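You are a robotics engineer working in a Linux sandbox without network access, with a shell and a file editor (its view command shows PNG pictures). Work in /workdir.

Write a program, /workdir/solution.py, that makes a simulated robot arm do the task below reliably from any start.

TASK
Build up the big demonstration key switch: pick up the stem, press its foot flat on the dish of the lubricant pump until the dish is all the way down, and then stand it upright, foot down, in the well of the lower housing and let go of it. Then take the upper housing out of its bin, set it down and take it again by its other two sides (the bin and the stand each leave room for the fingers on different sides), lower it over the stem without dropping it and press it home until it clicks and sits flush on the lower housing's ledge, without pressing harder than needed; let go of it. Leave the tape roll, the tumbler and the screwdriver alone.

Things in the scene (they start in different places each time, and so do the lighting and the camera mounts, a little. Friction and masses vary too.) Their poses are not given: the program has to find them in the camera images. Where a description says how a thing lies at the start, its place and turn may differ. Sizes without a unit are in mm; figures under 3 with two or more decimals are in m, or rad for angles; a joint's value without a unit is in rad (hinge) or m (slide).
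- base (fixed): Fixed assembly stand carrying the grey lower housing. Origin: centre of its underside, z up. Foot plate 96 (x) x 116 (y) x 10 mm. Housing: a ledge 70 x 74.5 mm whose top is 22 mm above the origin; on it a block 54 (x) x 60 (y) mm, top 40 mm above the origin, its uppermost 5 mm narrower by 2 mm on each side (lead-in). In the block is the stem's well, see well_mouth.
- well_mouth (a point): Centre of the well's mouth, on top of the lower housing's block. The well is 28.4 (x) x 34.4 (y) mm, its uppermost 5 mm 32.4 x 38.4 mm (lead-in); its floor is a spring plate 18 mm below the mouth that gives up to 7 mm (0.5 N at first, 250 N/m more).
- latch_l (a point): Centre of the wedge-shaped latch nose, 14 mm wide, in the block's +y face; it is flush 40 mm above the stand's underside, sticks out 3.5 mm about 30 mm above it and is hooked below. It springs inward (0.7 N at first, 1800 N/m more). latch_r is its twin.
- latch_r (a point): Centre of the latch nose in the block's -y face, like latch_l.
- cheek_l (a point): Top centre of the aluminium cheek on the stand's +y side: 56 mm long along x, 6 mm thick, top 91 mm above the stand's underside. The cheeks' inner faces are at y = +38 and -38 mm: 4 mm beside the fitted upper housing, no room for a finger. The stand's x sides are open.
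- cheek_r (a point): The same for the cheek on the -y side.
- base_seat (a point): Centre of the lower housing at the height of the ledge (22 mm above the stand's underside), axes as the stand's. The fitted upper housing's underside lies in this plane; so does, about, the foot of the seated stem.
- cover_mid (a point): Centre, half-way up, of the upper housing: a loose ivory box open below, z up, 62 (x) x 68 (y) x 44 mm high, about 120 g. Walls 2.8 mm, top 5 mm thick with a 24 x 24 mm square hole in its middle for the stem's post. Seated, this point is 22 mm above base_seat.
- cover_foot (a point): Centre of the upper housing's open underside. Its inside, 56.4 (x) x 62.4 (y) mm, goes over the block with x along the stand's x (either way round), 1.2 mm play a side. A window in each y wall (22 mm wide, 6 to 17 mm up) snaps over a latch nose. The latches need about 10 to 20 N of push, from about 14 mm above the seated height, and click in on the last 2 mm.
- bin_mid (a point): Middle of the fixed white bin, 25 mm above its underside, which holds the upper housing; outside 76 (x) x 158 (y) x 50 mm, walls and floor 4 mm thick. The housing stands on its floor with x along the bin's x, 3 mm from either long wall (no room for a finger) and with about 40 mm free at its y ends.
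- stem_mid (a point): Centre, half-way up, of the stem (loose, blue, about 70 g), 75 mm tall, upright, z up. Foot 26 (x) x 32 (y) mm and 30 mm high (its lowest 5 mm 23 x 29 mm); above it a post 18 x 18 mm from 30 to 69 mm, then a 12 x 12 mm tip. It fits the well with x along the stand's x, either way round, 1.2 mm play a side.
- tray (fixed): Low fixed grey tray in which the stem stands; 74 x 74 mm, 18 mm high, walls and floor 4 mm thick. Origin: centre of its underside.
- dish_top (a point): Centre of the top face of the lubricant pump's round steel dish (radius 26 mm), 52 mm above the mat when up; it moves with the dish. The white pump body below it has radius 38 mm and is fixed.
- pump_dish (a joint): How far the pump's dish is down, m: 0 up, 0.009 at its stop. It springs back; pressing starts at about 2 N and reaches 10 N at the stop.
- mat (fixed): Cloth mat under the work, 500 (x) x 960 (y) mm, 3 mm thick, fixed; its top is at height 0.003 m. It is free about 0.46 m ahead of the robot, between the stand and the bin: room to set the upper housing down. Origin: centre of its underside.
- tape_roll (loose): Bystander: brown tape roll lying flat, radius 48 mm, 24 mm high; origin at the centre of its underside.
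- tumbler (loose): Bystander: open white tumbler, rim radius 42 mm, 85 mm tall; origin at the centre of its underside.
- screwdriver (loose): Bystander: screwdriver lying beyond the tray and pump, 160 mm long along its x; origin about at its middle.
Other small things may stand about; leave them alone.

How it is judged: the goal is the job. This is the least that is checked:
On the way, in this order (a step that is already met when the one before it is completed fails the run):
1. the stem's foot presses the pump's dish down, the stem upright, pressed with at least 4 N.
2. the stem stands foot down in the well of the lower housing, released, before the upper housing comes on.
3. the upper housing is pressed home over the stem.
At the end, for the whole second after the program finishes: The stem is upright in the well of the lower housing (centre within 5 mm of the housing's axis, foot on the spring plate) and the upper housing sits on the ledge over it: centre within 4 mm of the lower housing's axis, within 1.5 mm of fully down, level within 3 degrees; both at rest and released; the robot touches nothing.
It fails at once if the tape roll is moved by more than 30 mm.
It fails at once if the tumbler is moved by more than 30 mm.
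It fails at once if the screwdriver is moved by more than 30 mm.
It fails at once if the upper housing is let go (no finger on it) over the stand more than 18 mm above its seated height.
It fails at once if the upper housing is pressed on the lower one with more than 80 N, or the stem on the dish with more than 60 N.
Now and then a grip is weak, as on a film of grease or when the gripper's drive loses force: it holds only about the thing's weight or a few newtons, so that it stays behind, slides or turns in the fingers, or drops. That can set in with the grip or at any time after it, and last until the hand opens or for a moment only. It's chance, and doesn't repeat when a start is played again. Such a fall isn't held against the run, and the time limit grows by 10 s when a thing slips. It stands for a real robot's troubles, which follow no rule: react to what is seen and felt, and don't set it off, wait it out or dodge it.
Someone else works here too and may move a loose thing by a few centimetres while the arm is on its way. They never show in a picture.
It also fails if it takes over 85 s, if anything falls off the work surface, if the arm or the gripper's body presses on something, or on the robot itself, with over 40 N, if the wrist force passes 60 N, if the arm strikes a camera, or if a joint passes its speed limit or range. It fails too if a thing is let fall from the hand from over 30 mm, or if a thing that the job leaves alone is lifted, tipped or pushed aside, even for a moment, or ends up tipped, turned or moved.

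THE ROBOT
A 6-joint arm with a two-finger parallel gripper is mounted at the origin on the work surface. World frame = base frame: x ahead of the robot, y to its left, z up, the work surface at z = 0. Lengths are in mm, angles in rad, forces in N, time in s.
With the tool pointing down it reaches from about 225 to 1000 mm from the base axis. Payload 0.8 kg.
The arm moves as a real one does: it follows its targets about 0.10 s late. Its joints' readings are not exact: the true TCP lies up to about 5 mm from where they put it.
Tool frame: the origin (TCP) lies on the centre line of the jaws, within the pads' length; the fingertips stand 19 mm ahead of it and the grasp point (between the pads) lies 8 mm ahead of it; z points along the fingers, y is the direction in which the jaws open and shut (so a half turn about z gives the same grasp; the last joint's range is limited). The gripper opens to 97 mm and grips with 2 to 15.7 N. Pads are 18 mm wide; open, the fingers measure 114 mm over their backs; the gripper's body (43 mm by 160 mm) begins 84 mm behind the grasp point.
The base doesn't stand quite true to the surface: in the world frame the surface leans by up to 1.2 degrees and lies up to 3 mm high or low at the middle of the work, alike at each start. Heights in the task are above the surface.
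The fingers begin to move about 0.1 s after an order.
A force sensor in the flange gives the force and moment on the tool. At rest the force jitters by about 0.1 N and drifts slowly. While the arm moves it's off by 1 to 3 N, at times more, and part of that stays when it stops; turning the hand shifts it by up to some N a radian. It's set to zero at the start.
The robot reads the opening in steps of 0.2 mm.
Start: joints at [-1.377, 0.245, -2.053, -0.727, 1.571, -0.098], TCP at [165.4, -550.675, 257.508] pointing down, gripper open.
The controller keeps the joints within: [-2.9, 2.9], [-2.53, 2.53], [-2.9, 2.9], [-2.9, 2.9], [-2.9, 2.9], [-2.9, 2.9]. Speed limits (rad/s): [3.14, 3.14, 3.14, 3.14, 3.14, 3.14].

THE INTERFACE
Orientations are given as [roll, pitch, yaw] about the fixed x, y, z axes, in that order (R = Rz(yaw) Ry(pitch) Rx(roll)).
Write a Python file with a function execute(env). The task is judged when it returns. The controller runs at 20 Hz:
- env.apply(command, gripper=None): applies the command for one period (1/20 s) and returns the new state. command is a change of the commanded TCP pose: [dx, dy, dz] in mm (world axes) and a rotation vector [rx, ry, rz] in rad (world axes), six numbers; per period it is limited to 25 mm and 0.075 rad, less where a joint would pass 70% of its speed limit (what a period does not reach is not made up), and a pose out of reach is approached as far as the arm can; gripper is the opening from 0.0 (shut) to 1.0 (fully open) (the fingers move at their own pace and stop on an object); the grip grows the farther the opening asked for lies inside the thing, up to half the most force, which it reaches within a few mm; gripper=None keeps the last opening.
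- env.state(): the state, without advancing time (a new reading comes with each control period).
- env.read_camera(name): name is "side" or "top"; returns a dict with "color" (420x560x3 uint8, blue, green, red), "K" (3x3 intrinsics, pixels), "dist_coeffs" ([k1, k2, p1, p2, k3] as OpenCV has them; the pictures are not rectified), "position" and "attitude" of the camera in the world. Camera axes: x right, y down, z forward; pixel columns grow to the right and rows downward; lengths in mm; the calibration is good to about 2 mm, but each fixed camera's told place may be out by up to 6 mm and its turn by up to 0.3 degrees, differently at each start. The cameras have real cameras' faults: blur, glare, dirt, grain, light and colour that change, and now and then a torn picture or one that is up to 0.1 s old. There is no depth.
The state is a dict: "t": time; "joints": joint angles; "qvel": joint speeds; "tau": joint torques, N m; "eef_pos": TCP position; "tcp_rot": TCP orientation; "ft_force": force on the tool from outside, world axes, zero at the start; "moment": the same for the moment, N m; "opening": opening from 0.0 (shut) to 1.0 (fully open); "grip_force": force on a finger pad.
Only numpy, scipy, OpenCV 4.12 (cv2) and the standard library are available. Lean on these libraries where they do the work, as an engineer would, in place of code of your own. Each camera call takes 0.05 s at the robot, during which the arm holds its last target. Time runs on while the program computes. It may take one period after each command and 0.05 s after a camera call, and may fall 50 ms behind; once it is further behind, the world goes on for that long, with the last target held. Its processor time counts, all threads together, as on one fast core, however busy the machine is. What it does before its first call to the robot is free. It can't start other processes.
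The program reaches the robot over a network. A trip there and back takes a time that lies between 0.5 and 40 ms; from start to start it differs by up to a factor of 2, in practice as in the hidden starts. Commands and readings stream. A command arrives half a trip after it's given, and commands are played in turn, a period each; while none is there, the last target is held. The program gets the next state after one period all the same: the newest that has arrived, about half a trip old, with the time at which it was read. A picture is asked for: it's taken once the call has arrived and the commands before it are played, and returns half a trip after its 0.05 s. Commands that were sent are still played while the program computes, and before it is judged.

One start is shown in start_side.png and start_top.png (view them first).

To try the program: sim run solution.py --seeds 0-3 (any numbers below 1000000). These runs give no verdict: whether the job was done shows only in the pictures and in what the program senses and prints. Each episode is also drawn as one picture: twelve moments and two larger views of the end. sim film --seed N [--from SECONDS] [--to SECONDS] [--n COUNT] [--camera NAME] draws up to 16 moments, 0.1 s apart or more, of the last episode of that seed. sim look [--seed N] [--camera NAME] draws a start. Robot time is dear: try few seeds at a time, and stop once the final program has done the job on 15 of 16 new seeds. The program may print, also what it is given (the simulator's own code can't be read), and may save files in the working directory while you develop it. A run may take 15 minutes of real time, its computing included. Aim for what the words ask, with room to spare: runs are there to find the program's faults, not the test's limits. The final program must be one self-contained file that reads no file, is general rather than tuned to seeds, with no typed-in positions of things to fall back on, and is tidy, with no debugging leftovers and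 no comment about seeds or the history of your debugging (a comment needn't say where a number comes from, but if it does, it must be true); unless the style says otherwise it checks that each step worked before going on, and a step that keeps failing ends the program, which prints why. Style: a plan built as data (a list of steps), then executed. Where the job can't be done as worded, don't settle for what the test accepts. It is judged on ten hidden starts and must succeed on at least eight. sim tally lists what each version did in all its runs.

```bash
cd /workdir; ls -la; sim --help; nproc; python3 -V
```

View /workdir/start_side.png

View /workdir/start_top.png

```text
total 580
drwxr-xr-x  3 agent agent   4096 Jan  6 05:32 .
drwxr-xr-x 23 root  root    4096 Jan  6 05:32 ..
drwxr-xr-x  2 agent agent   4096 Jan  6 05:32 pics
-rw-r--r--  1 agent agent 320689 Jan  1  1970 start_side.png
-rw-r--r--  1 agent agent 256405 Jan  1  1970 start_top.png
usage: sim [-h] {run,look,film,tally} ...

positional arguments:
  {run,look,film,tally}

options:
  -h, --help            show this help message and exit
4
Python 3.13.15
```

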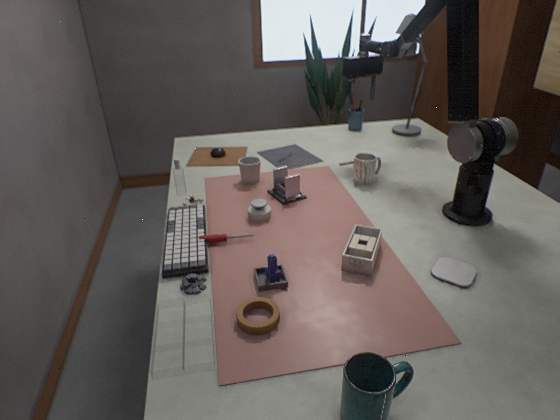

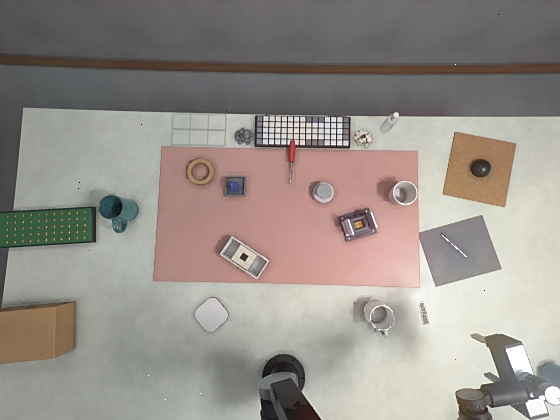

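```bash
cd /workdir; for c in run look film tally; do sim $c --help; done; ls pics; python3 -c "import cv2,scipy,numpy;print(cv2.__version__,scipy.__version__,numpy.__version__)"; pip list 2>/dev/null
```

```bash
cd /workdir; python3 -c "
import cv2
a=cv2.imread('start_top.png')[130:300,140:430];b=cv2.imread('start_side.png')[140:350,190:410]
cv2.imwrite('/tmp/a.png',cv2.resize(a,None,fx=5,fy=5,interpolation=cv2.INTER_CUBIC));cv2.imwrite('/tmp/b.png',cv2.resize(b,None,fx=5,fy=5,interpolation=cv2.INTER_CUBIC))"
```

View /tmp/a.png

View /tmp/b.png

```text
usage: sim run [-h] [--seeds SEEDS] [--film] program

positional arguments:
  program

options:
  -h, --help     show this help message and exit
  --seeds SEEDS
  --film
usage: sim look [-h] [--seed SEED] [--camera CAMERA]

options:
  -h, --help       show this help message and exit
  --seed SEED
  --camera CAMERA
usage: sim film [-h] [--seed SEED] [--from START] [--to STOP] [--n N]
                [--camera CAMERA]

options:
  -h, --help       show this help message and exit
  --seed SEED
  --from START
  --to STOP
  --n N
  --camera CAMERA
usage: sim tally [-h] [program]

positional arguments:
  program

options:
  -h, --help  show this help message and exit
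4.12.0 1.16.1 2.3.5
```

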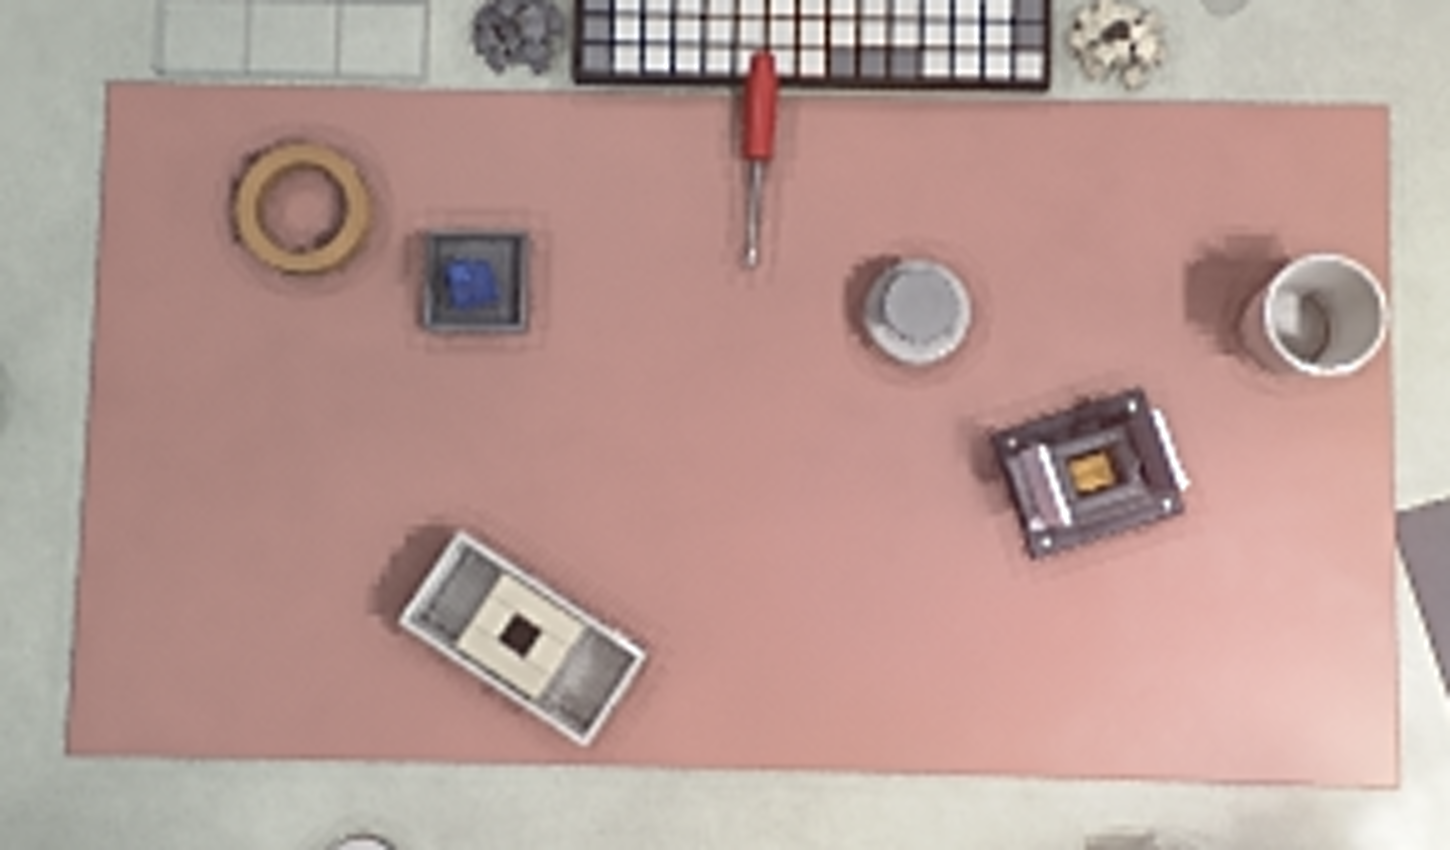

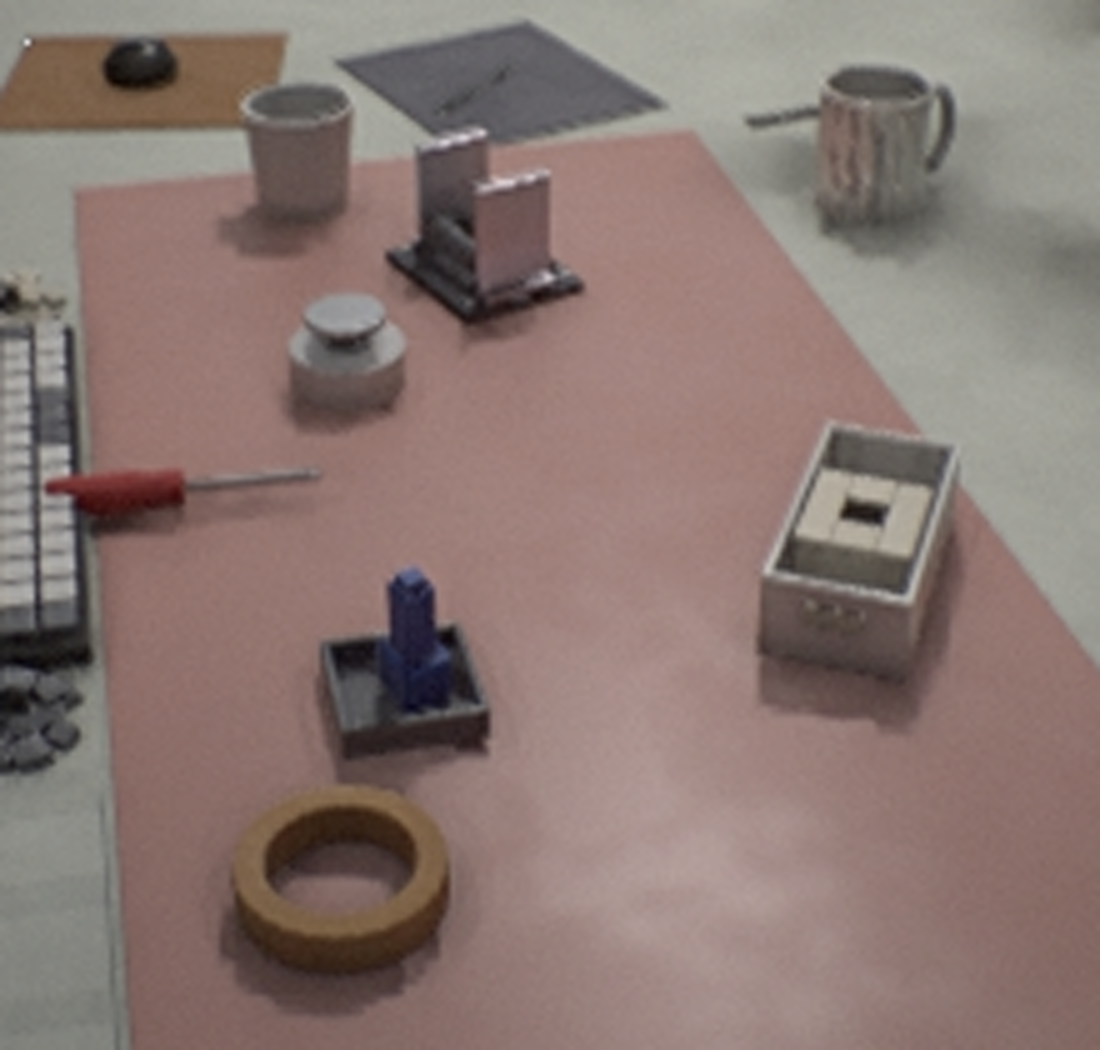

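```bash
cd /workdir; mkdir -p dev data; cat > dev/cap.py <<'E'
import pickle,time,os,numpy as np
def execute(env):
    s=env.state(); d={'state':s,'top':[],'side':[]}
    for i in range(4):
        for n in('top','side'): d[n].append(env.read_camera(n))
    print(s, env.state()['t'])
    for n in('top','side'): print({k:np.round(v,3).tolist() for k,v in d[n][0].items() if k!='color'})
    pickle.dump(d,open('data/cap_%d.pkl'%time.time_ns(),'wb'))
E
time sim run dev/cap.py --seeds 0-3; ls data pics; sim look --seed 5; sim tally
```

```text
seed 0: ran (1.73 s)
  peaks (forces smoothed over 0.04 s; joint_speed as a share of its limit): {'wrist_N': 0.02, 'joint_speed': 0.0}
  printed:
    {'t': 0.0, 'joints': array([-1.37741084,  0.2457895 , -2.05323185, -0.72616053,  1.5707927 ,
           -0.09841104]), 'qvel': array([ 7.33571027e-04, -8.81455907e-05, -1.54222943e-03,  1.44186185e-03,
           -4.89346634e-04, -5.43990162e-04]), 'tau': array([ 1.16053972e-01, -1.82746615e+01,  8.03181425e+00, -1.51035983e+00,
            1.62116437e-03,  7.98203549e-03]), 'eef_pos': array([ 165.3014713 , -550.2108202 ,  256.73087697]), 'tcp_rot': array([-3.14139342e+00,  2.05486677e-03, -1.27899958e+00]), 'ft_force': array([0., 0., 0.]), 'moment': array([-2.80681087e-05, -3.94927256e-04,  2.38895604e-04]), 'grip_force': 0.0, 'opening': 1.000890637945319} 0.4333
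    {'K': [[330.488, 0.0, 285.8], [0.0, 330.488, 208.625], [0.0, 0.0, 1.0]], 'dist_coeffs': [0.053, 0.0, 0.0, 0.0, 0.0], 'position': [471.584, -19.937, 1215.636], 'attitude': [-3.035, 0.007, -1.578]}
    {'K': [[405.224, 0.0, 279.681], [0.0, 405.049, 214.365], [0.0, 0.0, 1.0]], 'dist_coeffs': [-0.007, -0.053, -0.001, 0.0, 0.036], 'position': [799.986, 972.95, 624.86], 'attitude': [-2.068, -0.032, 2.954]}
seed 1: ran (1.72 s)
  peaks (forces smoothed over 0.04 s; joint_speed as a share of its limit): {'wrist_N': 0.02, 'joint_speed': 0.0}
  printed:
    {'t': 0.0, 'joints': array([-1.37740551,  0.24579438, -2.05323928, -0.72616582,  1.5707942 ,
           -0.09839696]), 'qvel': array([-0.00016201,  0.00054318, -0.00135122,  0.00192696,  0.00200277,
            0.00058602]), 'tau': array([  0.1204066 , -18.3009818 ,   8.04174847,  -1.50737902,
             0.02380121,   0.01864479]), 'eef_pos': array([ 165.30422707, -550.20755474,  256.72550989]), 'tcp_rot': array([-3.14139127e+00,  2.06169081e-03, -1.27900834e+00]), 'ft_force': array([0., 0., 0.]), 'moment': array([0.00457743, 0.00305144, 0.00172483]), 'grip_force': 0.0, 'opening': 1.000890637945319} 0.425
    {'K': [[330.488, 0.0, 285.8], [0.0, 330.488, 208.625], [0.0, 0.0, 1.0]], 'dist_coeffs': [0.053, 0.0, 0.0, 0.0, 0.0], 'position': [454.328, -9.552, 1236.992], 'attitude': [-3.026, 0.012, -1.591]}
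    {'K': [[405.224, 0.0, 279.681], [0.0, 405.049, 214.365], [0.0, 0.0, 1.0]], 'dist_coeffs': [-0.007, -0.053, -0.001, 0.0, 0.036], 'position': [799.723, 987.151, 639.408], 'attitude': [-2.077, 0.007, 2.929]}
seed 2: ran (1.72 s)
  peaks (forces smoothed over 0.04 s; joint_speed as a share of its limit): {'wrist_N': 0.02, 'joint_speed': 0.0}
  printed:
    {'t': 0.0, 'joints': array([-1.37739835,  0.24579456, -2.05323585, -0.72616102,  1.57078841,
           -0.09839269]), 'qvel': array([-0.00032351, -0.00026541,  0.00057826,  0.00244813,  0.00137524,
           -0.00149627]), 'tau': array([ 1.16126078e-01, -1.83186746e+01,  8.03102985e+00, -1.51075997e+00,
            3.44244336e-03, -1.45050410e-02]), 'eef_pos': array([ 165.30720567, -550.20724031,  256.72624772]), 'tcp_rot': array([-3.14139688e+00,  2.06381365e-03, -1.27900545e+00]), 'ft_force': array([0., 0., 0.]), 'moment': array([-7.02687664e-05,  6.65000786e-04,  5.01472738e-04]), 'grip_force': 0.0, 'opening': 1.000890637945319} 0.425
    {'K': [[330.488, 0.0, 285.8], [0.0, 330.488, 208.625], [0.0, 0.0, 1.0]], 'dist_coeffs': [0.053, 0.0, 0.0, 0.0, 0.0], 'position': [465.82, 7.357, 1242.316], 'attitude': [-3.031, -0.018, -1.556]}
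    {'K': [[405.224, 0.0, 279.681], [0.0, 405.049, 214.365], [0.0, 0.0, 1.0]], 'dist_coeffs': [-0.007, -0.053, -0.001, 0.0, 0.036], 'position': [796.253, 990.891, 661.241], 'attitude': [-2.09, -0.017, 2.967]}
seed 3: ran (1.72 s)
  peaks (forces smoothed over 0.04 s; joint_speed as a share of its limit): {'wrist_N': 0.02, 'joint_speed': 0.0}
  printed:
    {'t': 0.0, 'joints': array([-1.37740351,  0.2457936 , -2.05324117, -0.72616163,  1.57080137,
           -0.09839977]), 'qvel': array([-0.00053679,  0.00096195, -0.00010357,  0.00270593,  0.00033467,
           -0.00119214]), 'tau': array([ 9.93266914e-02, -1.83484003e+01,  8.02650796e+00, -1.48824144e+00,
            1.29140871e-02, -2.92508301e-03]), 'eef_pos': array([ 165.30635325, -550.20529523,  256.72447942]), 'tcp_rot': array([-3.14138361e+00,  2.06627509e-03, -1.27900353e+00]), 'ft_force': array([0., 0., 0.]), 'moment': array([-0.00360356,  0.00056442,  0.00274708]), 'grip_force': 0.0, 'opening': 1.000890637945319} 0.4167
    {'K': [[330.488, 0.0, 285.8], [0.0, 330.488, 208.625], [0.0, 0.0, 1.0]], 'dist_coeffs': [0.053, 0.0, 0.0, 0.0, 0.0], 'position': [478.859, -9.448, 1242.925], 'attitude': [-3.06, 0.017, -1.548]}
    {'K': [[405.224, 0.0, 279.681], [0.0, 405.049, 214.365], [0.0, 0.0, 1.0]], 'dist_coeffs': [-0.007, -0.053, -0.001, 0.0, 0.036], 'position': [779.543, 996.796, 626.006], 'attitude': [-2.043, -0.02, 2.956]}
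4 run
data:
cap_1799213611728876266.pkl
cap_1799213612130845538.pkl
cap_1799213612148012683.pkl
cap_1799213612372966794.pkl

pics:
picture: /workdir/pics/look_1.png
version 1, dev/cap.py: 4 runs, on seeds 0-3; peak wrist force 0 N, highest fall 0 mm, largest shift of a thing to be left alone 0 mm
The program as it stands hasn't run.

real	0m8.075s
user	0m0.034s
sys	0m0.008s
```

```bash
cd /workdir; cat > dev/mont.py <<'E'
import pickle,glob,cv2,numpy as np
fs=sorted(glob.glob('data/cap_*.pkl'))
rows=[]
for f in fs:
    d=pickle.load(open(f,'rb'));print(f,d['top'][0]['position'])
    rows.append(np.hstack([d['top'][0]['color'],d['side'][0]['color']]))
cv2.imwrite('/tmp/a.png',np.vstack(rows))
E
python3 dev/mont.py
```

View /tmp/a.png

View /workdir/pics/look_1.png

```text
data/cap_1799213611728876266.pkl [ 478.85892116   -9.44808949 1242.92469013]
data/cap_1799213612130845538.pkl [ 471.58444729  -19.93744044 1215.63592794]
data/cap_1799213612148012683.pkl [ 465.82025514    7.35685153 1242.31583632]
data/cap_1799213612372966794.pkl [ 454.32823658   -9.55164078 1236.992337  ]
```

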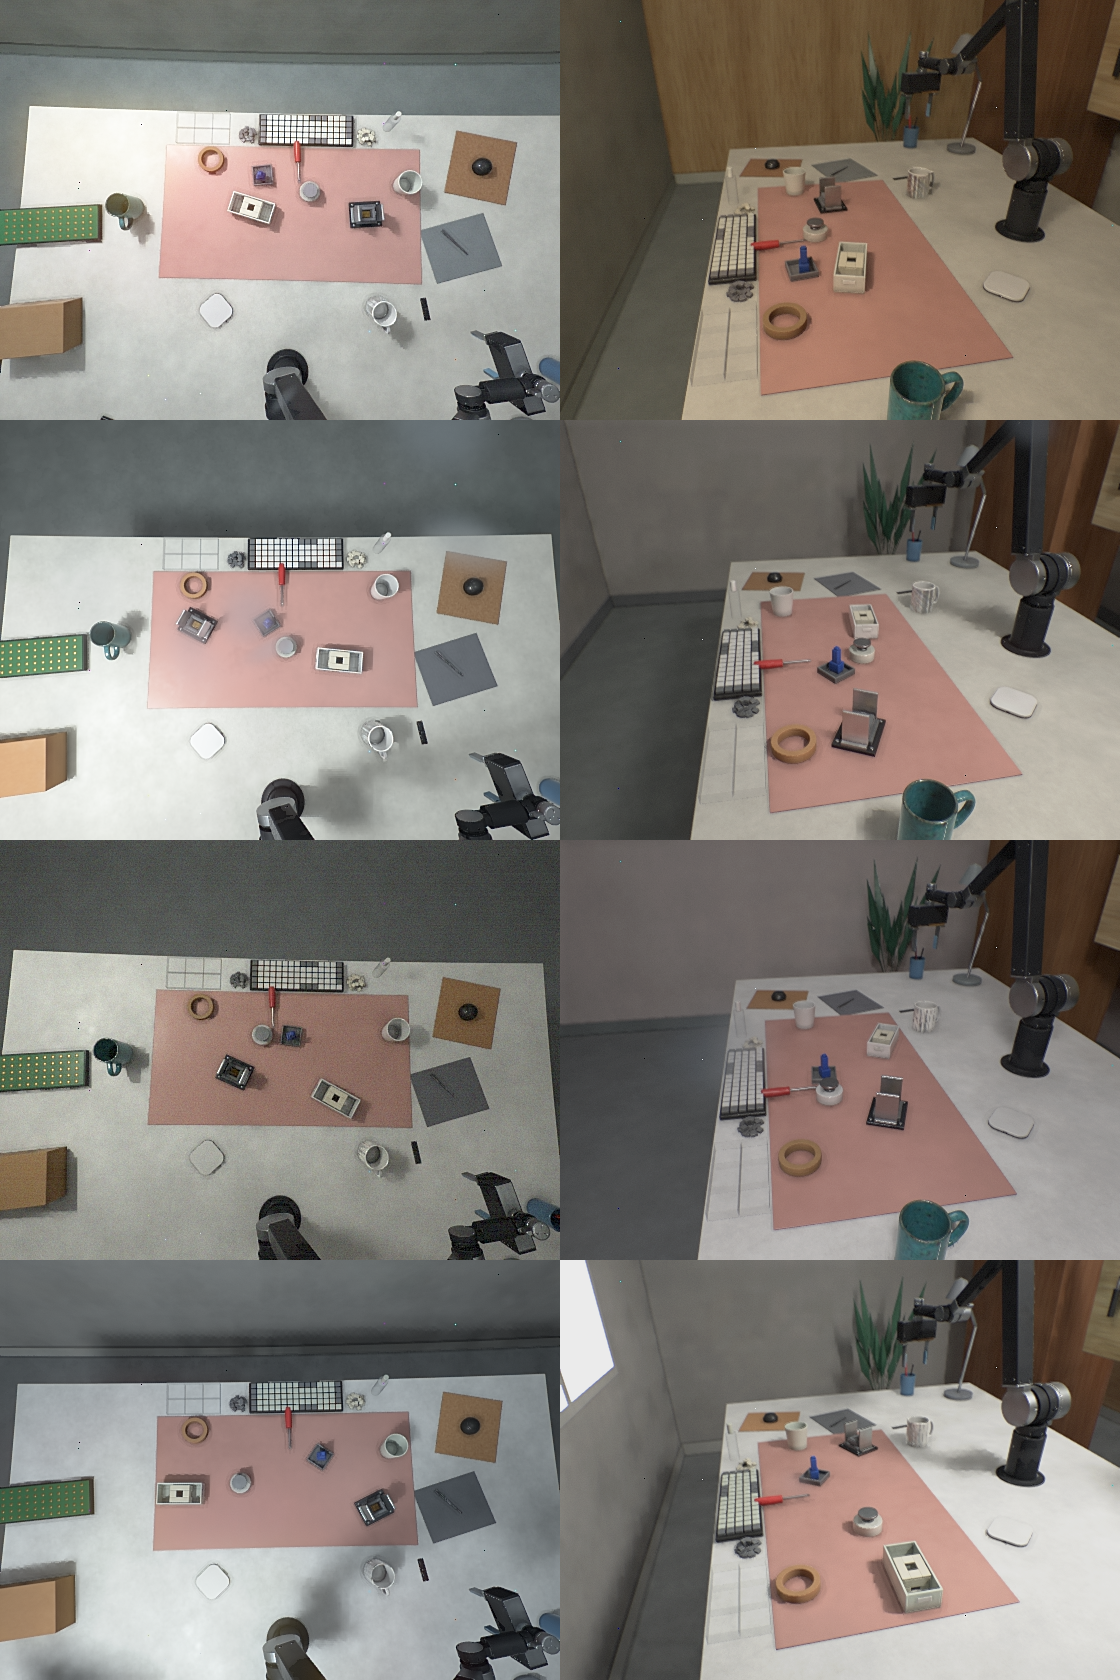

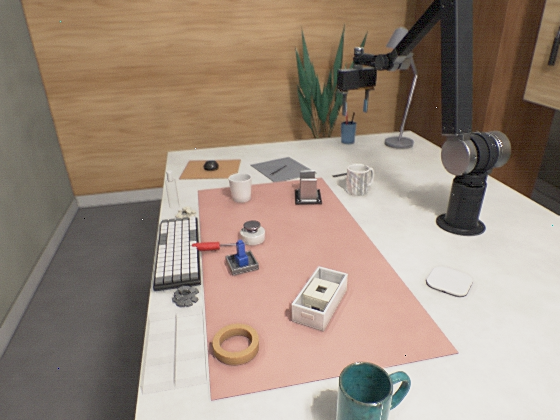

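```bash
cd /workdir; cat > dev/vis.py <<'E'
import cv2
import numpy as np
from scipy.optimize import least_squares
from scipy.spatial.transform import Rotation

cv2.setNumThreads(1)
MAT_SIZE = np.array([500.0, 960.0])


def rot_z(a):
    c, s = np.cos(a), np.sin(a)
    return np.array([[c, -s, 0], [s, c, 0], [0, 0, 1.0]])


class Camera:
    """Pinhole camera with lens distortion at rotation R and place p."""

    def __init__(self, K, dist, R, p):
        self.K, self.dist, self.R, self.p = K, dist, R, p

    @classmethod
    def as_told(cls, shot):
        R = Rotation.from_euler("xyz", shot["attitude"]).as_matrix()
        return cls(np.array(shot["K"], float), np.array(shot["dist_coeffs"], float), R, np.array(shot["position"], float))

    def nudged(self, d):
        return Camera(self.K, self.dist, Rotation.from_rotvec(d[3:]).as_matrix() @ self.R, self.p + d[:3])

    def in_frame(self, R, p):
        return Camera(self.K, self.dist, R.T @ self.R, R.T @ (self.p - p))

    def project(self, points):
        q = (np.asarray(points, float) - self.p) @ self.R
        x, y = q[..., 0] / q[..., 2], q[..., 1] / q[..., 2]
        k1, k2, p1, p2, k3 = self.dist
        r2 = x * x + y * y
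        f = 1 + r2 * (k1 + r2 * (k2 + r2 * k3))
        u = x * f + 2 * p1 * x * y + p2 * (r2 + 2 * x * x)
        v = y * f + p1 * (r2 + 2 * y * y) + 2 * p2 * x * y
        return np.stack([self.K[0, 0] * u + self.K[0, 2], self.K[1, 1] * v + self.K[1, 2]], -1)

    def on_plane(self, pixels, z=0.0):
        n = cv2.undistortPoints(np.asarray(pixels, float).reshape(-1, 1, 2), self.K, self.dist).reshape(-1, 2)
        rays = np.c_[n, np.ones(len(n))] @ self.R.T
        return self.p + rays * ((z - self.p[2]) / rays[:, 2])[:, None]


def sample(image, pixels):
    pixels = pixels.astype(np.float32)
    return cv2.remap(image, pixels[..., 0], pixels[..., 1], cv2.INTER_LINEAR, borderMode=cv2.BORDER_REPLICATE)


def redness(image):
    b, g, r = cv2.split(image)
    return (r - g) / (r + g + 10)


def mat_outline(cam, image):
    """Rough (centre, yaw) of the mat: the largest evenly red patch in the top picture."""
    red = redness(cv2.GaussianBlur(image, (0, 0), 1.5))
    h, w = red.shape
    middle = red[h // 3:2 * h // 3, w // 3:2 * w // 3]
    mask = (red > 0.5 * np.percentile(middle, 60)).astype(np.uint8)
    mask = cv2.morphologyEx(mask, cv2.MORPH_OPEN, np.ones((7, 7), np.uint8))
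    contour = max(cv2.findContours(mask, cv2.RETR_EXTERNAL, cv2.CHAIN_APPROX_NONE)[0], key=cv2.contourArea)
    centre, _, angle = cv2.minAreaRect(cam.on_plane(contour)[:, :2].astype(np.float32))
    return np.array(centre), np.radians((angle + 45) % 90 - 45)


def register(cams, images):
    """Fit the mat's pose, and small corrections to both cameras, to the mat's edges."""
    names = list(cams)
    along = np.linspace(-0.96, 0.96, 40)
    points, outward = [], []
    for axis in (0, 1):
        for sign in (-1, 1):
            p = np.zeros((len(along), 3))
            p[:, axis], p[:, 1 - axis] = sign * MAT_SIZE[axis] / 2, along * MAT_SIZE[1 - axis] / 2
            points.append(p)
            outward.append(np.tile(np.eye(3)[axis] * sign, (len(along), 1)))
    points, outward = np.vstack(points), np.vstack(outward)
    tangent = np.cross([0, 0, 1.0], outward)
    centre, yaw = mat_outline(cams["top"], images["top"])
    start = np.r_[centre, 3.0, 0, 0, yaw, np.zeros(12)]
    sigma = np.r_[100, 100, 3, 0.02, 0.02, 0.2, np.tile([3, 3, 3, 0.0025, 0.0025, 0.0025], 2)]

    def unpack(v):
        R = Rotation.from_euler("xyz", v[3:6]).as_matrix()
        return R, v[:3], {n: cams[n].nudged(v[6 + 6 * i:12 + 6 * i]).in_frame(R, v[:3]) for i, n in enumerate(names)}

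    v = start
    for reach in (9, 4, 2.5):
        edges = {}
        for n, cam in unpack(v)[2].items():
            # where the mat's own side faces the camera, its colour ends at the lower edge
            pts = points - np.outer(((cam.p - points) * outward).sum(1) > 0, [0, 0, 3.0])
            px = cam.project(pts)
            t = cam.project(pts + tangent) - px
            normal = np.c_[t[:, 1], -t[:, 0]] / np.linalg.norm(t, axis=1)[:, None]
            normal *= np.sign(((cam.project(pts + outward) - px) * normal).sum(1))[:, None]
            steps = np.arange(-reach - 1, reach + 1.01, 0.25)
            image = cv2.GaussianBlur(images[n], (0, 0), 1.0)
            profile = sample(image[..., 2] - image[..., 1], px[:, None] + steps[None, :, None] * normal[:, None])
            fall = profile[:, :-8] - profile[:, 8:]
            peak = fall.max(1)
            w = np.maximum(fall - 0.7 * peak[:, None], 0) + 1e-9
            shift = (w * steps[4:-4]).sum(1) / w.sum(1)
            good = (peak > 0.5 * np.median(peak)) & (px > 3).all(1) & (px < np.array(image.shape[1::-1]) - 4).all(1)
            edges[n] = pts[good], (px + shift[:, None] * normal)[good], normal[good]

        def misfit(v):
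            fitted = unpack(v)[2]
            e = [((fitted[n].project(p) - px) * normal).sum(1) / 0.5 for n, (p, px, normal) in edges.items()]
            e = np.concatenate(e)
            return np.r_[e / (1 + e * e) ** 0.25, (v - start) / sigma]

        sol = least_squares(misfit, v, x_scale=sigma, max_nfev=6, method="trf")
        v = sol.x
    register.v = v; register.res = sol.fun[:-18]
    return unpack(v)
E
cat > dev/t1.py <<'E'
import sys;sys.path.insert(0,'dev')
from vis import *
import pickle,glob,time
np.set_printoptions(precision=2,suppress=True,linewidth=200)
for f in sorted(glob.glob('data/cap_*.pkl')):
    d=pickle.load(open(f,'rb'))
    cams={n:Camera.as_told(d[n][0]) for n in('top','side')}
    ims={n:np.median([s['color'] for s in d[n][:3]],0).astype(np.float32) for n in cams}
    t=time.process_time();R,p,c=register(cams,ims);v=register.v
    print(p,np.degrees(v[3:6]),v[6:9],np.degrees(v[9:12]),v[12:15],np.degrees(v[15:]),len(register.res),np.std(register.res)*.5,time.process_time()-t)
    print([np.round(d['top'][i]['position']-d['top'][0]['position'],3) for i in range(4)],[d['top'][i]['color'].mean((0,1)) for i in range(4)])
E
python3 dev/t1.py
```

```text
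[565.95  -1.05   3.69] [ 0.25  0.7  -0.03] [-0.08  1.32 -0.21] [ 0.04 -0.02 -0.03] [ 0.09 -1.32 -0.48] [0.01 0.01 0.05] 282 0.15562101613744164 0.09202852499999992
[array([0., 0., 0.]), array([0., 0., 0.]), array([0., 0., 0.]), array([0., 0., 0.])] [array([152.94, 158.73, 162.28]), array([149.49, 155.24, 158.82]), array([149.24, 154.98, 158.56]), array([147.3 , 153.02, 156.6 ])]
[565.28  -0.93   1.18] [ 0.58  0.96 -0.06] [-1.95 -1.55 -1.2 ] [-0.06  0.1   0.11] [1.96 1.56 3.03] [-0.11 -0.04 -0.06] 304 0.1481727775356176 0.09736032200000011
[array([0., 0., 0.]), array([0., 0., 0.]), array([0., 0., 0.]), array([0., 0., 0.])] [array([151.32, 155.42, 157.33]), array([151.81, 155.91, 157.82]), array([151.32, 155.42, 157.33]), array([151.43, 155.52, 157.44])]
[571.95   0.81   1.48] [0.53 0.52 0.06] [-0.23  0.03 -2.58] [-0.03 -0.03  0.07] [ 0.24 -0.03  4.09] [-0.14  0.08 -0.06] 301 0.17165156403494897 0.09368418300000014
[array([0., 0., 0.]), array([0., 0., 0.]), array([0., 0., 0.]), array([0., 0., 0.])] [array([110.48, 117.91, 121.19]), array([113.21, 120.75, 124.08]), array([112.71, 120.29, 123.65]), array([113.34, 120.93, 124.28])]
[562.85   1.12  -0.24] [ 0.55  0.87 -0.08] [ 1.17 -3.62  1.07] [-0.22 -0.05 -0.1 ] [-1.16  3.63  2.17] [0.04 0.03 0.01] 301 0.1559921585732813 0.09917227399999984
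[array([0., 0., 0.]), array([0., 0., 0.]), array([0., 0., 0.]), array([0., 0., 0.])] [array([131.73, 132.58, 132.9 ]), array([131.74, 132.58, 132.91]), array([130.97, 131.81, 132.12]), array([131.86, 132.7 , 133.03])]
```

```bash
cd /workdir; cat > dev/obj.py <<'E'
from vis import *
from scipy import ndimage


def box(sx, sy, z0, z1, tint, cx=0.0, cy=0.0):
    corners = np.array([[-1, -1], [1, -1], [1, 1], [-1, 1]]) * [sx / 2, sy / 2] + [cx, cy]
    return [(corners, z0, z1, tint)]


def ring(sx, sy, ix, iy, z0, z1, tint):
    wx, wy = (sx - ix) / 2, (sy - iy) / 2
    return [p for s in (-1, 1) for p in box(wx, sy, z0, z1, tint, cx=s * (sx - wx) / 2)
            + box(ix, wy, z0, z1, tint, cy=s * (sy - wy) / 2)]


def disc(r, z0, z1, tint):
    a = np.arange(16) * np.pi / 8
    return [(r * np.c_[np.cos(a), np.sin(a)], z0, z1, tint)]


# tint: (log brightness against the mat, unlikeness to the mat, yellowness)
WHITE, SHADED, GREY, DARK = (0.4, 1, 0), (0.0, 1, 0), (-0.3, 1, 0), (-0.7, 1, 0)
IVORY, BRASS, BLUE = (0.4, 1, 0.3), (-0.1, 1, 1), (-0.6, 1, -1)
SHAPES = {
    "stand": box(96, 116, 0, 10, DARK) + box(70, 74.5, 10, 21, GREY) + box(28.4, 34.4, 21, 22, BRASS)
    + ring(54, 60, 28.4, 34.4, 21, 35, GREY) + ring(50, 56, 32.4, 38.4, 35, 40, GREY)
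    + box(56, 6, 10, 91, SHADED, cy=41) + box(56, 6, 10, 91, SHADED, cy=-41),
    "bin": box(68, 150, 0, 4, SHADED) + ring(76, 158, 68, 150, 0, 50, WHITE),
    "cover": box(62, 68, 0, 39, DARK) + ring(62, 68, 24, 24, 39, 44, IVORY),
    "pump": disc(38, 0, 33, WHITE) + disc(10, 33, 47, GREY) + disc(26, 47, 52, SHADED),
    "tray": box(66, 66, 0, 4, GREY) + ring(74, 74, 66, 66, 0, 18, GREY),
    "stem": box(23, 29, 0, 5, BLUE) + box(26, 32, 5, 30, BLUE) + box(18, 18, 30, 69, BLUE) + box(12, 12, 69, 75, BLUE),
}


def placed(shape, pose):
    R = rot_z(pose[3])[:2, :2]
    return [(c @ R.T + pose[:2], z0 + pose[2], z1 + pose[2], tint) for c, z0, z1, tint in SHAPES[shape]]


def corners_of(shape, pose):
    return np.vstack([np.c_[c, np.full(len(c), z)] for c, z0, z1, _ in placed(shape, pose) for z in (z0, z1)])


class View:
    def __init__(self, cam, image):
        self.cam, self.image = cam, image

    def plan(self, z, cell=3.0):
        xs = np.arange(-MAT_SIZE[0] / 2 - 60, MAT_SIZE[0] / 2 + 60, cell)
        ys = np.arange(-MAT_SIZE[1] / 2 - 60, MAT_SIZE[1] / 2 + 60, cell)
        grid = np.stack(np.meshgrid(xs, ys, [z], indexing="ij"), -1)[:, :, 0]
        return grid, self.cam.project(grid)

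    def tints(self):
        image = self.image + 8
        h, w = image.shape[:2]
        area = np.zeros((h, w), np.uint8)
        outline = np.c_[box(*MAT_SIZE - 20, 0, 0, None)[0][0], np.zeros(4)]
        cv2.fillConvexPoly(area, self.cam.project(outline).round().astype(np.int32), 1)
        log = np.log(image)
        f = np.dstack([log[..., 1], log[..., 2] - log[..., 1], log[..., 1] - log[..., 0]])
        typical = np.median(f[area > 0], 0)
        bare = ((area > 0) & (np.abs(f - typical) < [0.35, 0.5 * typical[1], 0.12]).all(2)).astype(np.float32)

        def smooth(a):
            small = cv2.GaussianBlur(cv2.resize(a, (w // 4, h // 4), interpolation=cv2.INTER_AREA), (0, 0), 4)
            return cv2.resize(small, (w, h))

        mat = (smooth(f * bare[..., None]) + 0.01 * typical) / (smooth(bare)[..., None] + 0.01)
        d = f - mat
        unlike = np.clip(np.hypot(d[..., 1], d[..., 2]) / mat[..., 1], 0, 1)
        return np.dstack([np.clip(d[..., 0], -0.9, 0.5), unlike, np.clip(d[..., 2] / 0.4, -1, 1)]).astype(np.float32)


def search(view, tints, parts, z, yaws, count=1):
    """Best places of a group of shapes in the top picture, by template matching at height z."""
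    cell = 3.0
    grid, px = view.plan(z, cell)
    plan = sample(tints, px)
    best = np.full(plan.shape[:2], -1.0)
    best_yaw = np.zeros(plan.shape[:2])
    for yaw in yaws:
        prisms = sorted((p for shape, lift in parts for p in placed(shape, np.array([0, 0, lift, yaw]))), key=lambda p: p[2])
        half = np.ceil(np.abs(np.vstack([p[0] for p in prisms])).max(0) / cell).astype(int) + 3
        size = 2 * half + 1
        big = np.zeros((size[0] * 3, size[1] * 3, 3), np.float32)
        for c, _, _, tint in prisms:
            cv2.fillConvexPoly(big, ((c / cell + half) * 3 + 1).round().astype(np.int32)[:, ::-1].copy(), tint)
        template = cv2.GaussianBlur(cv2.resize(big, tuple(size[::-1]), interpolation=cv2.INTER_AREA), (0, 0), 1.0)
        padded = cv2.copyMakeBorder(plan, half[0], half[0], half[1], half[1], cv2.BORDER_REPLICATE)
        score = cv2.matchTemplate(padded, template, cv2.TM_CCOEFF_NORMED)
        best_yaw[score > best] = yaw
        best = np.maximum(best, score)
    best[(np.abs(grid[..., :2]) > MAT_SIZE / 2).any(2)] = -1
    found = []
    for _ in range(count):
        i = np.unravel_index(best.argmax(), best.shape)
        found.append((best[i], np.r_[grid[i][:2], 0, best_yaw[i]]))
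        best[np.linalg.norm(grid - grid[i], axis=2) < 50] = -1
    return found
E
cat > dev/t2.py <<'E'
import sys;sys.path.insert(0,'dev')
from obj import *
import pickle,glob,time
np.set_printoptions(precision=2,suppress=True,linewidth=200)
rows=[]
for f in sorted(glob.glob('data/cap_*.pkl')):
    d=pickle.load(open(f,'rb'))
    cams={n:Camera.as_told(d[n][0]) for n in('top','side')}
    ims={n:np.median([s['color'] for s in d[n][:3]],0).astype(np.float32) for n in cams}
    R,p,c=register(cams,ims)
    v=View(c['top'],ims['top']);T=v.tints();t=time.process_time()
    Y=np.radians(np.arange(0,180,12))
    for parts,z,y in(([('stand',0)],20,Y),([('bin',0),('cover',4)],48,Y),([('pump',0)],40,[0]),([('tray',0),('stem',4)],20,Y[:8]),([('cover',4)],48,Y)):
        print(parts[0][0],[(round(float(s),2),q) for s,q in search(v,T,parts,z,y,2)])
    print(time.process_time()-t)
    o=(T+[.9,0,1])/[1.4,1,2]*255
    rows.append(np.hstack([o[100:310,140:430,i] for i in range(3)]))
cv2.imwrite('/tmp/a.png',cv2.resize(np.vstack(rows),None,fx=1.7,fy=1.7))
E
python3 dev/t2.py
```

View /tmp/a.png

```text
stand [(0.8, array([  -1.  , -276.  ,    0.  ,    0.21])), (0.55, array([  5.  , 132.  ,   0.  ,   2.72]))]
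bin [(0.77, array([ 14.  , 144.  ,   0.  ,   2.93])), (0.54, array([-1.  , 96.  ,  0.  ,  2.72]))]
pump [(0.87, array([ 77., -66.,   0.,   0.])), (0.61, array([ 116., -417.,    0.,    0.]))]
tray [(0.75, array([134.  , 108.  ,   0.  ,   0.21])), (0.74, array([ 77.  , -69.  ,   0.  ,   0.84]))]
cover [(0.74, array([ 77.  , -66.  ,   0.  ,   0.42])), (0.6, array([ 14.  , 144.  ,   0.  ,   1.26]))]
1.0339070980000002
stand [(0.8, array([ 44.  , 309.  ,   0.  ,   2.72])), (0.53, array([ -82.  , -186.  ,    0.  ,    2.72]))]
bin [(0.86, array([ -85.  , -198.  ,    0.  ,    2.93])), (0.6, array([-1. , 18. ,  0. ,  2.3]))]
pump [(0.91, array([-37., -12.,   0.,   0.])), (0.69, array([50., 54.,  0.,  0.]))]
tray [(0.87, array([53.  , 57.  ,  0.  ,  0.63])), (0.73, array([-37.  , -15.  ,   0.  ,   0.42]))]
cover [(0.78, array([-37.  , -12.  ,   0.  ,   2.09])), (0.63, array([ 176.  , -372.  ,    0.  ,    0.63]))]
1.0378445960000002
stand [(0.84, array([-61.  , 171.  ,   0.  ,   2.72])), (0.51, array([-139.  , -183.  ,    0.  ,    2.51]))]
bin [(0.88, array([-148.  , -192.  ,    0.  ,    2.72])), (0.5, array([-124.  , -147.  ,    0.  ,    2.72]))]
pump [(0.86, array([80., 78.,  0.,  0.])), (0.59, array([ 104., -414.,    0.,    0.]))]
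tray [(0.89, array([ 80.  , -33.  ,   0.  ,   1.47])), (0.69, array([80.  , 75.  ,  0.  ,  0.84]))]
cover [(0.71, array([77.  , 78.  ,  0.  ,  2.09])), (0.53, array([-124.  , -147.  ,    0.  ,    1.05]))]
1.038770756
stand [(0.85, array([-112.  , -327.  ,    0.  ,    0.42])), (0.53, array([-13.  , 153.  ,   0.  ,   0.63]))]
bin [(0.75, array([-49., 375.,   0.,   0.])), (0.54, array([-115.  , -315.  ,    0.  ,    0.42]))]
pump [(0.89, array([-16., 162.,   0.,   0.])), (0.59, array([ 104., -396.,    0.,    0.]))]
tray [(0.89, array([  80.  , -135.  ,    0.  ,    1.05])), (0.75, array([-13.  , 162.  ,   0.  ,   0.84]))]
cover [(0.76, array([-16.  , 159.  ,   0.  ,   2.72])), (0.61, array([ 110.  , -402.  ,    0.  ,    0.84]))]
0.8657086419999995
[ WARN:0@5.182] global loadsave.cpp:1063 imwrite_ Unsupported depth image for selected encoder is fallbacked to CV_8U.
```

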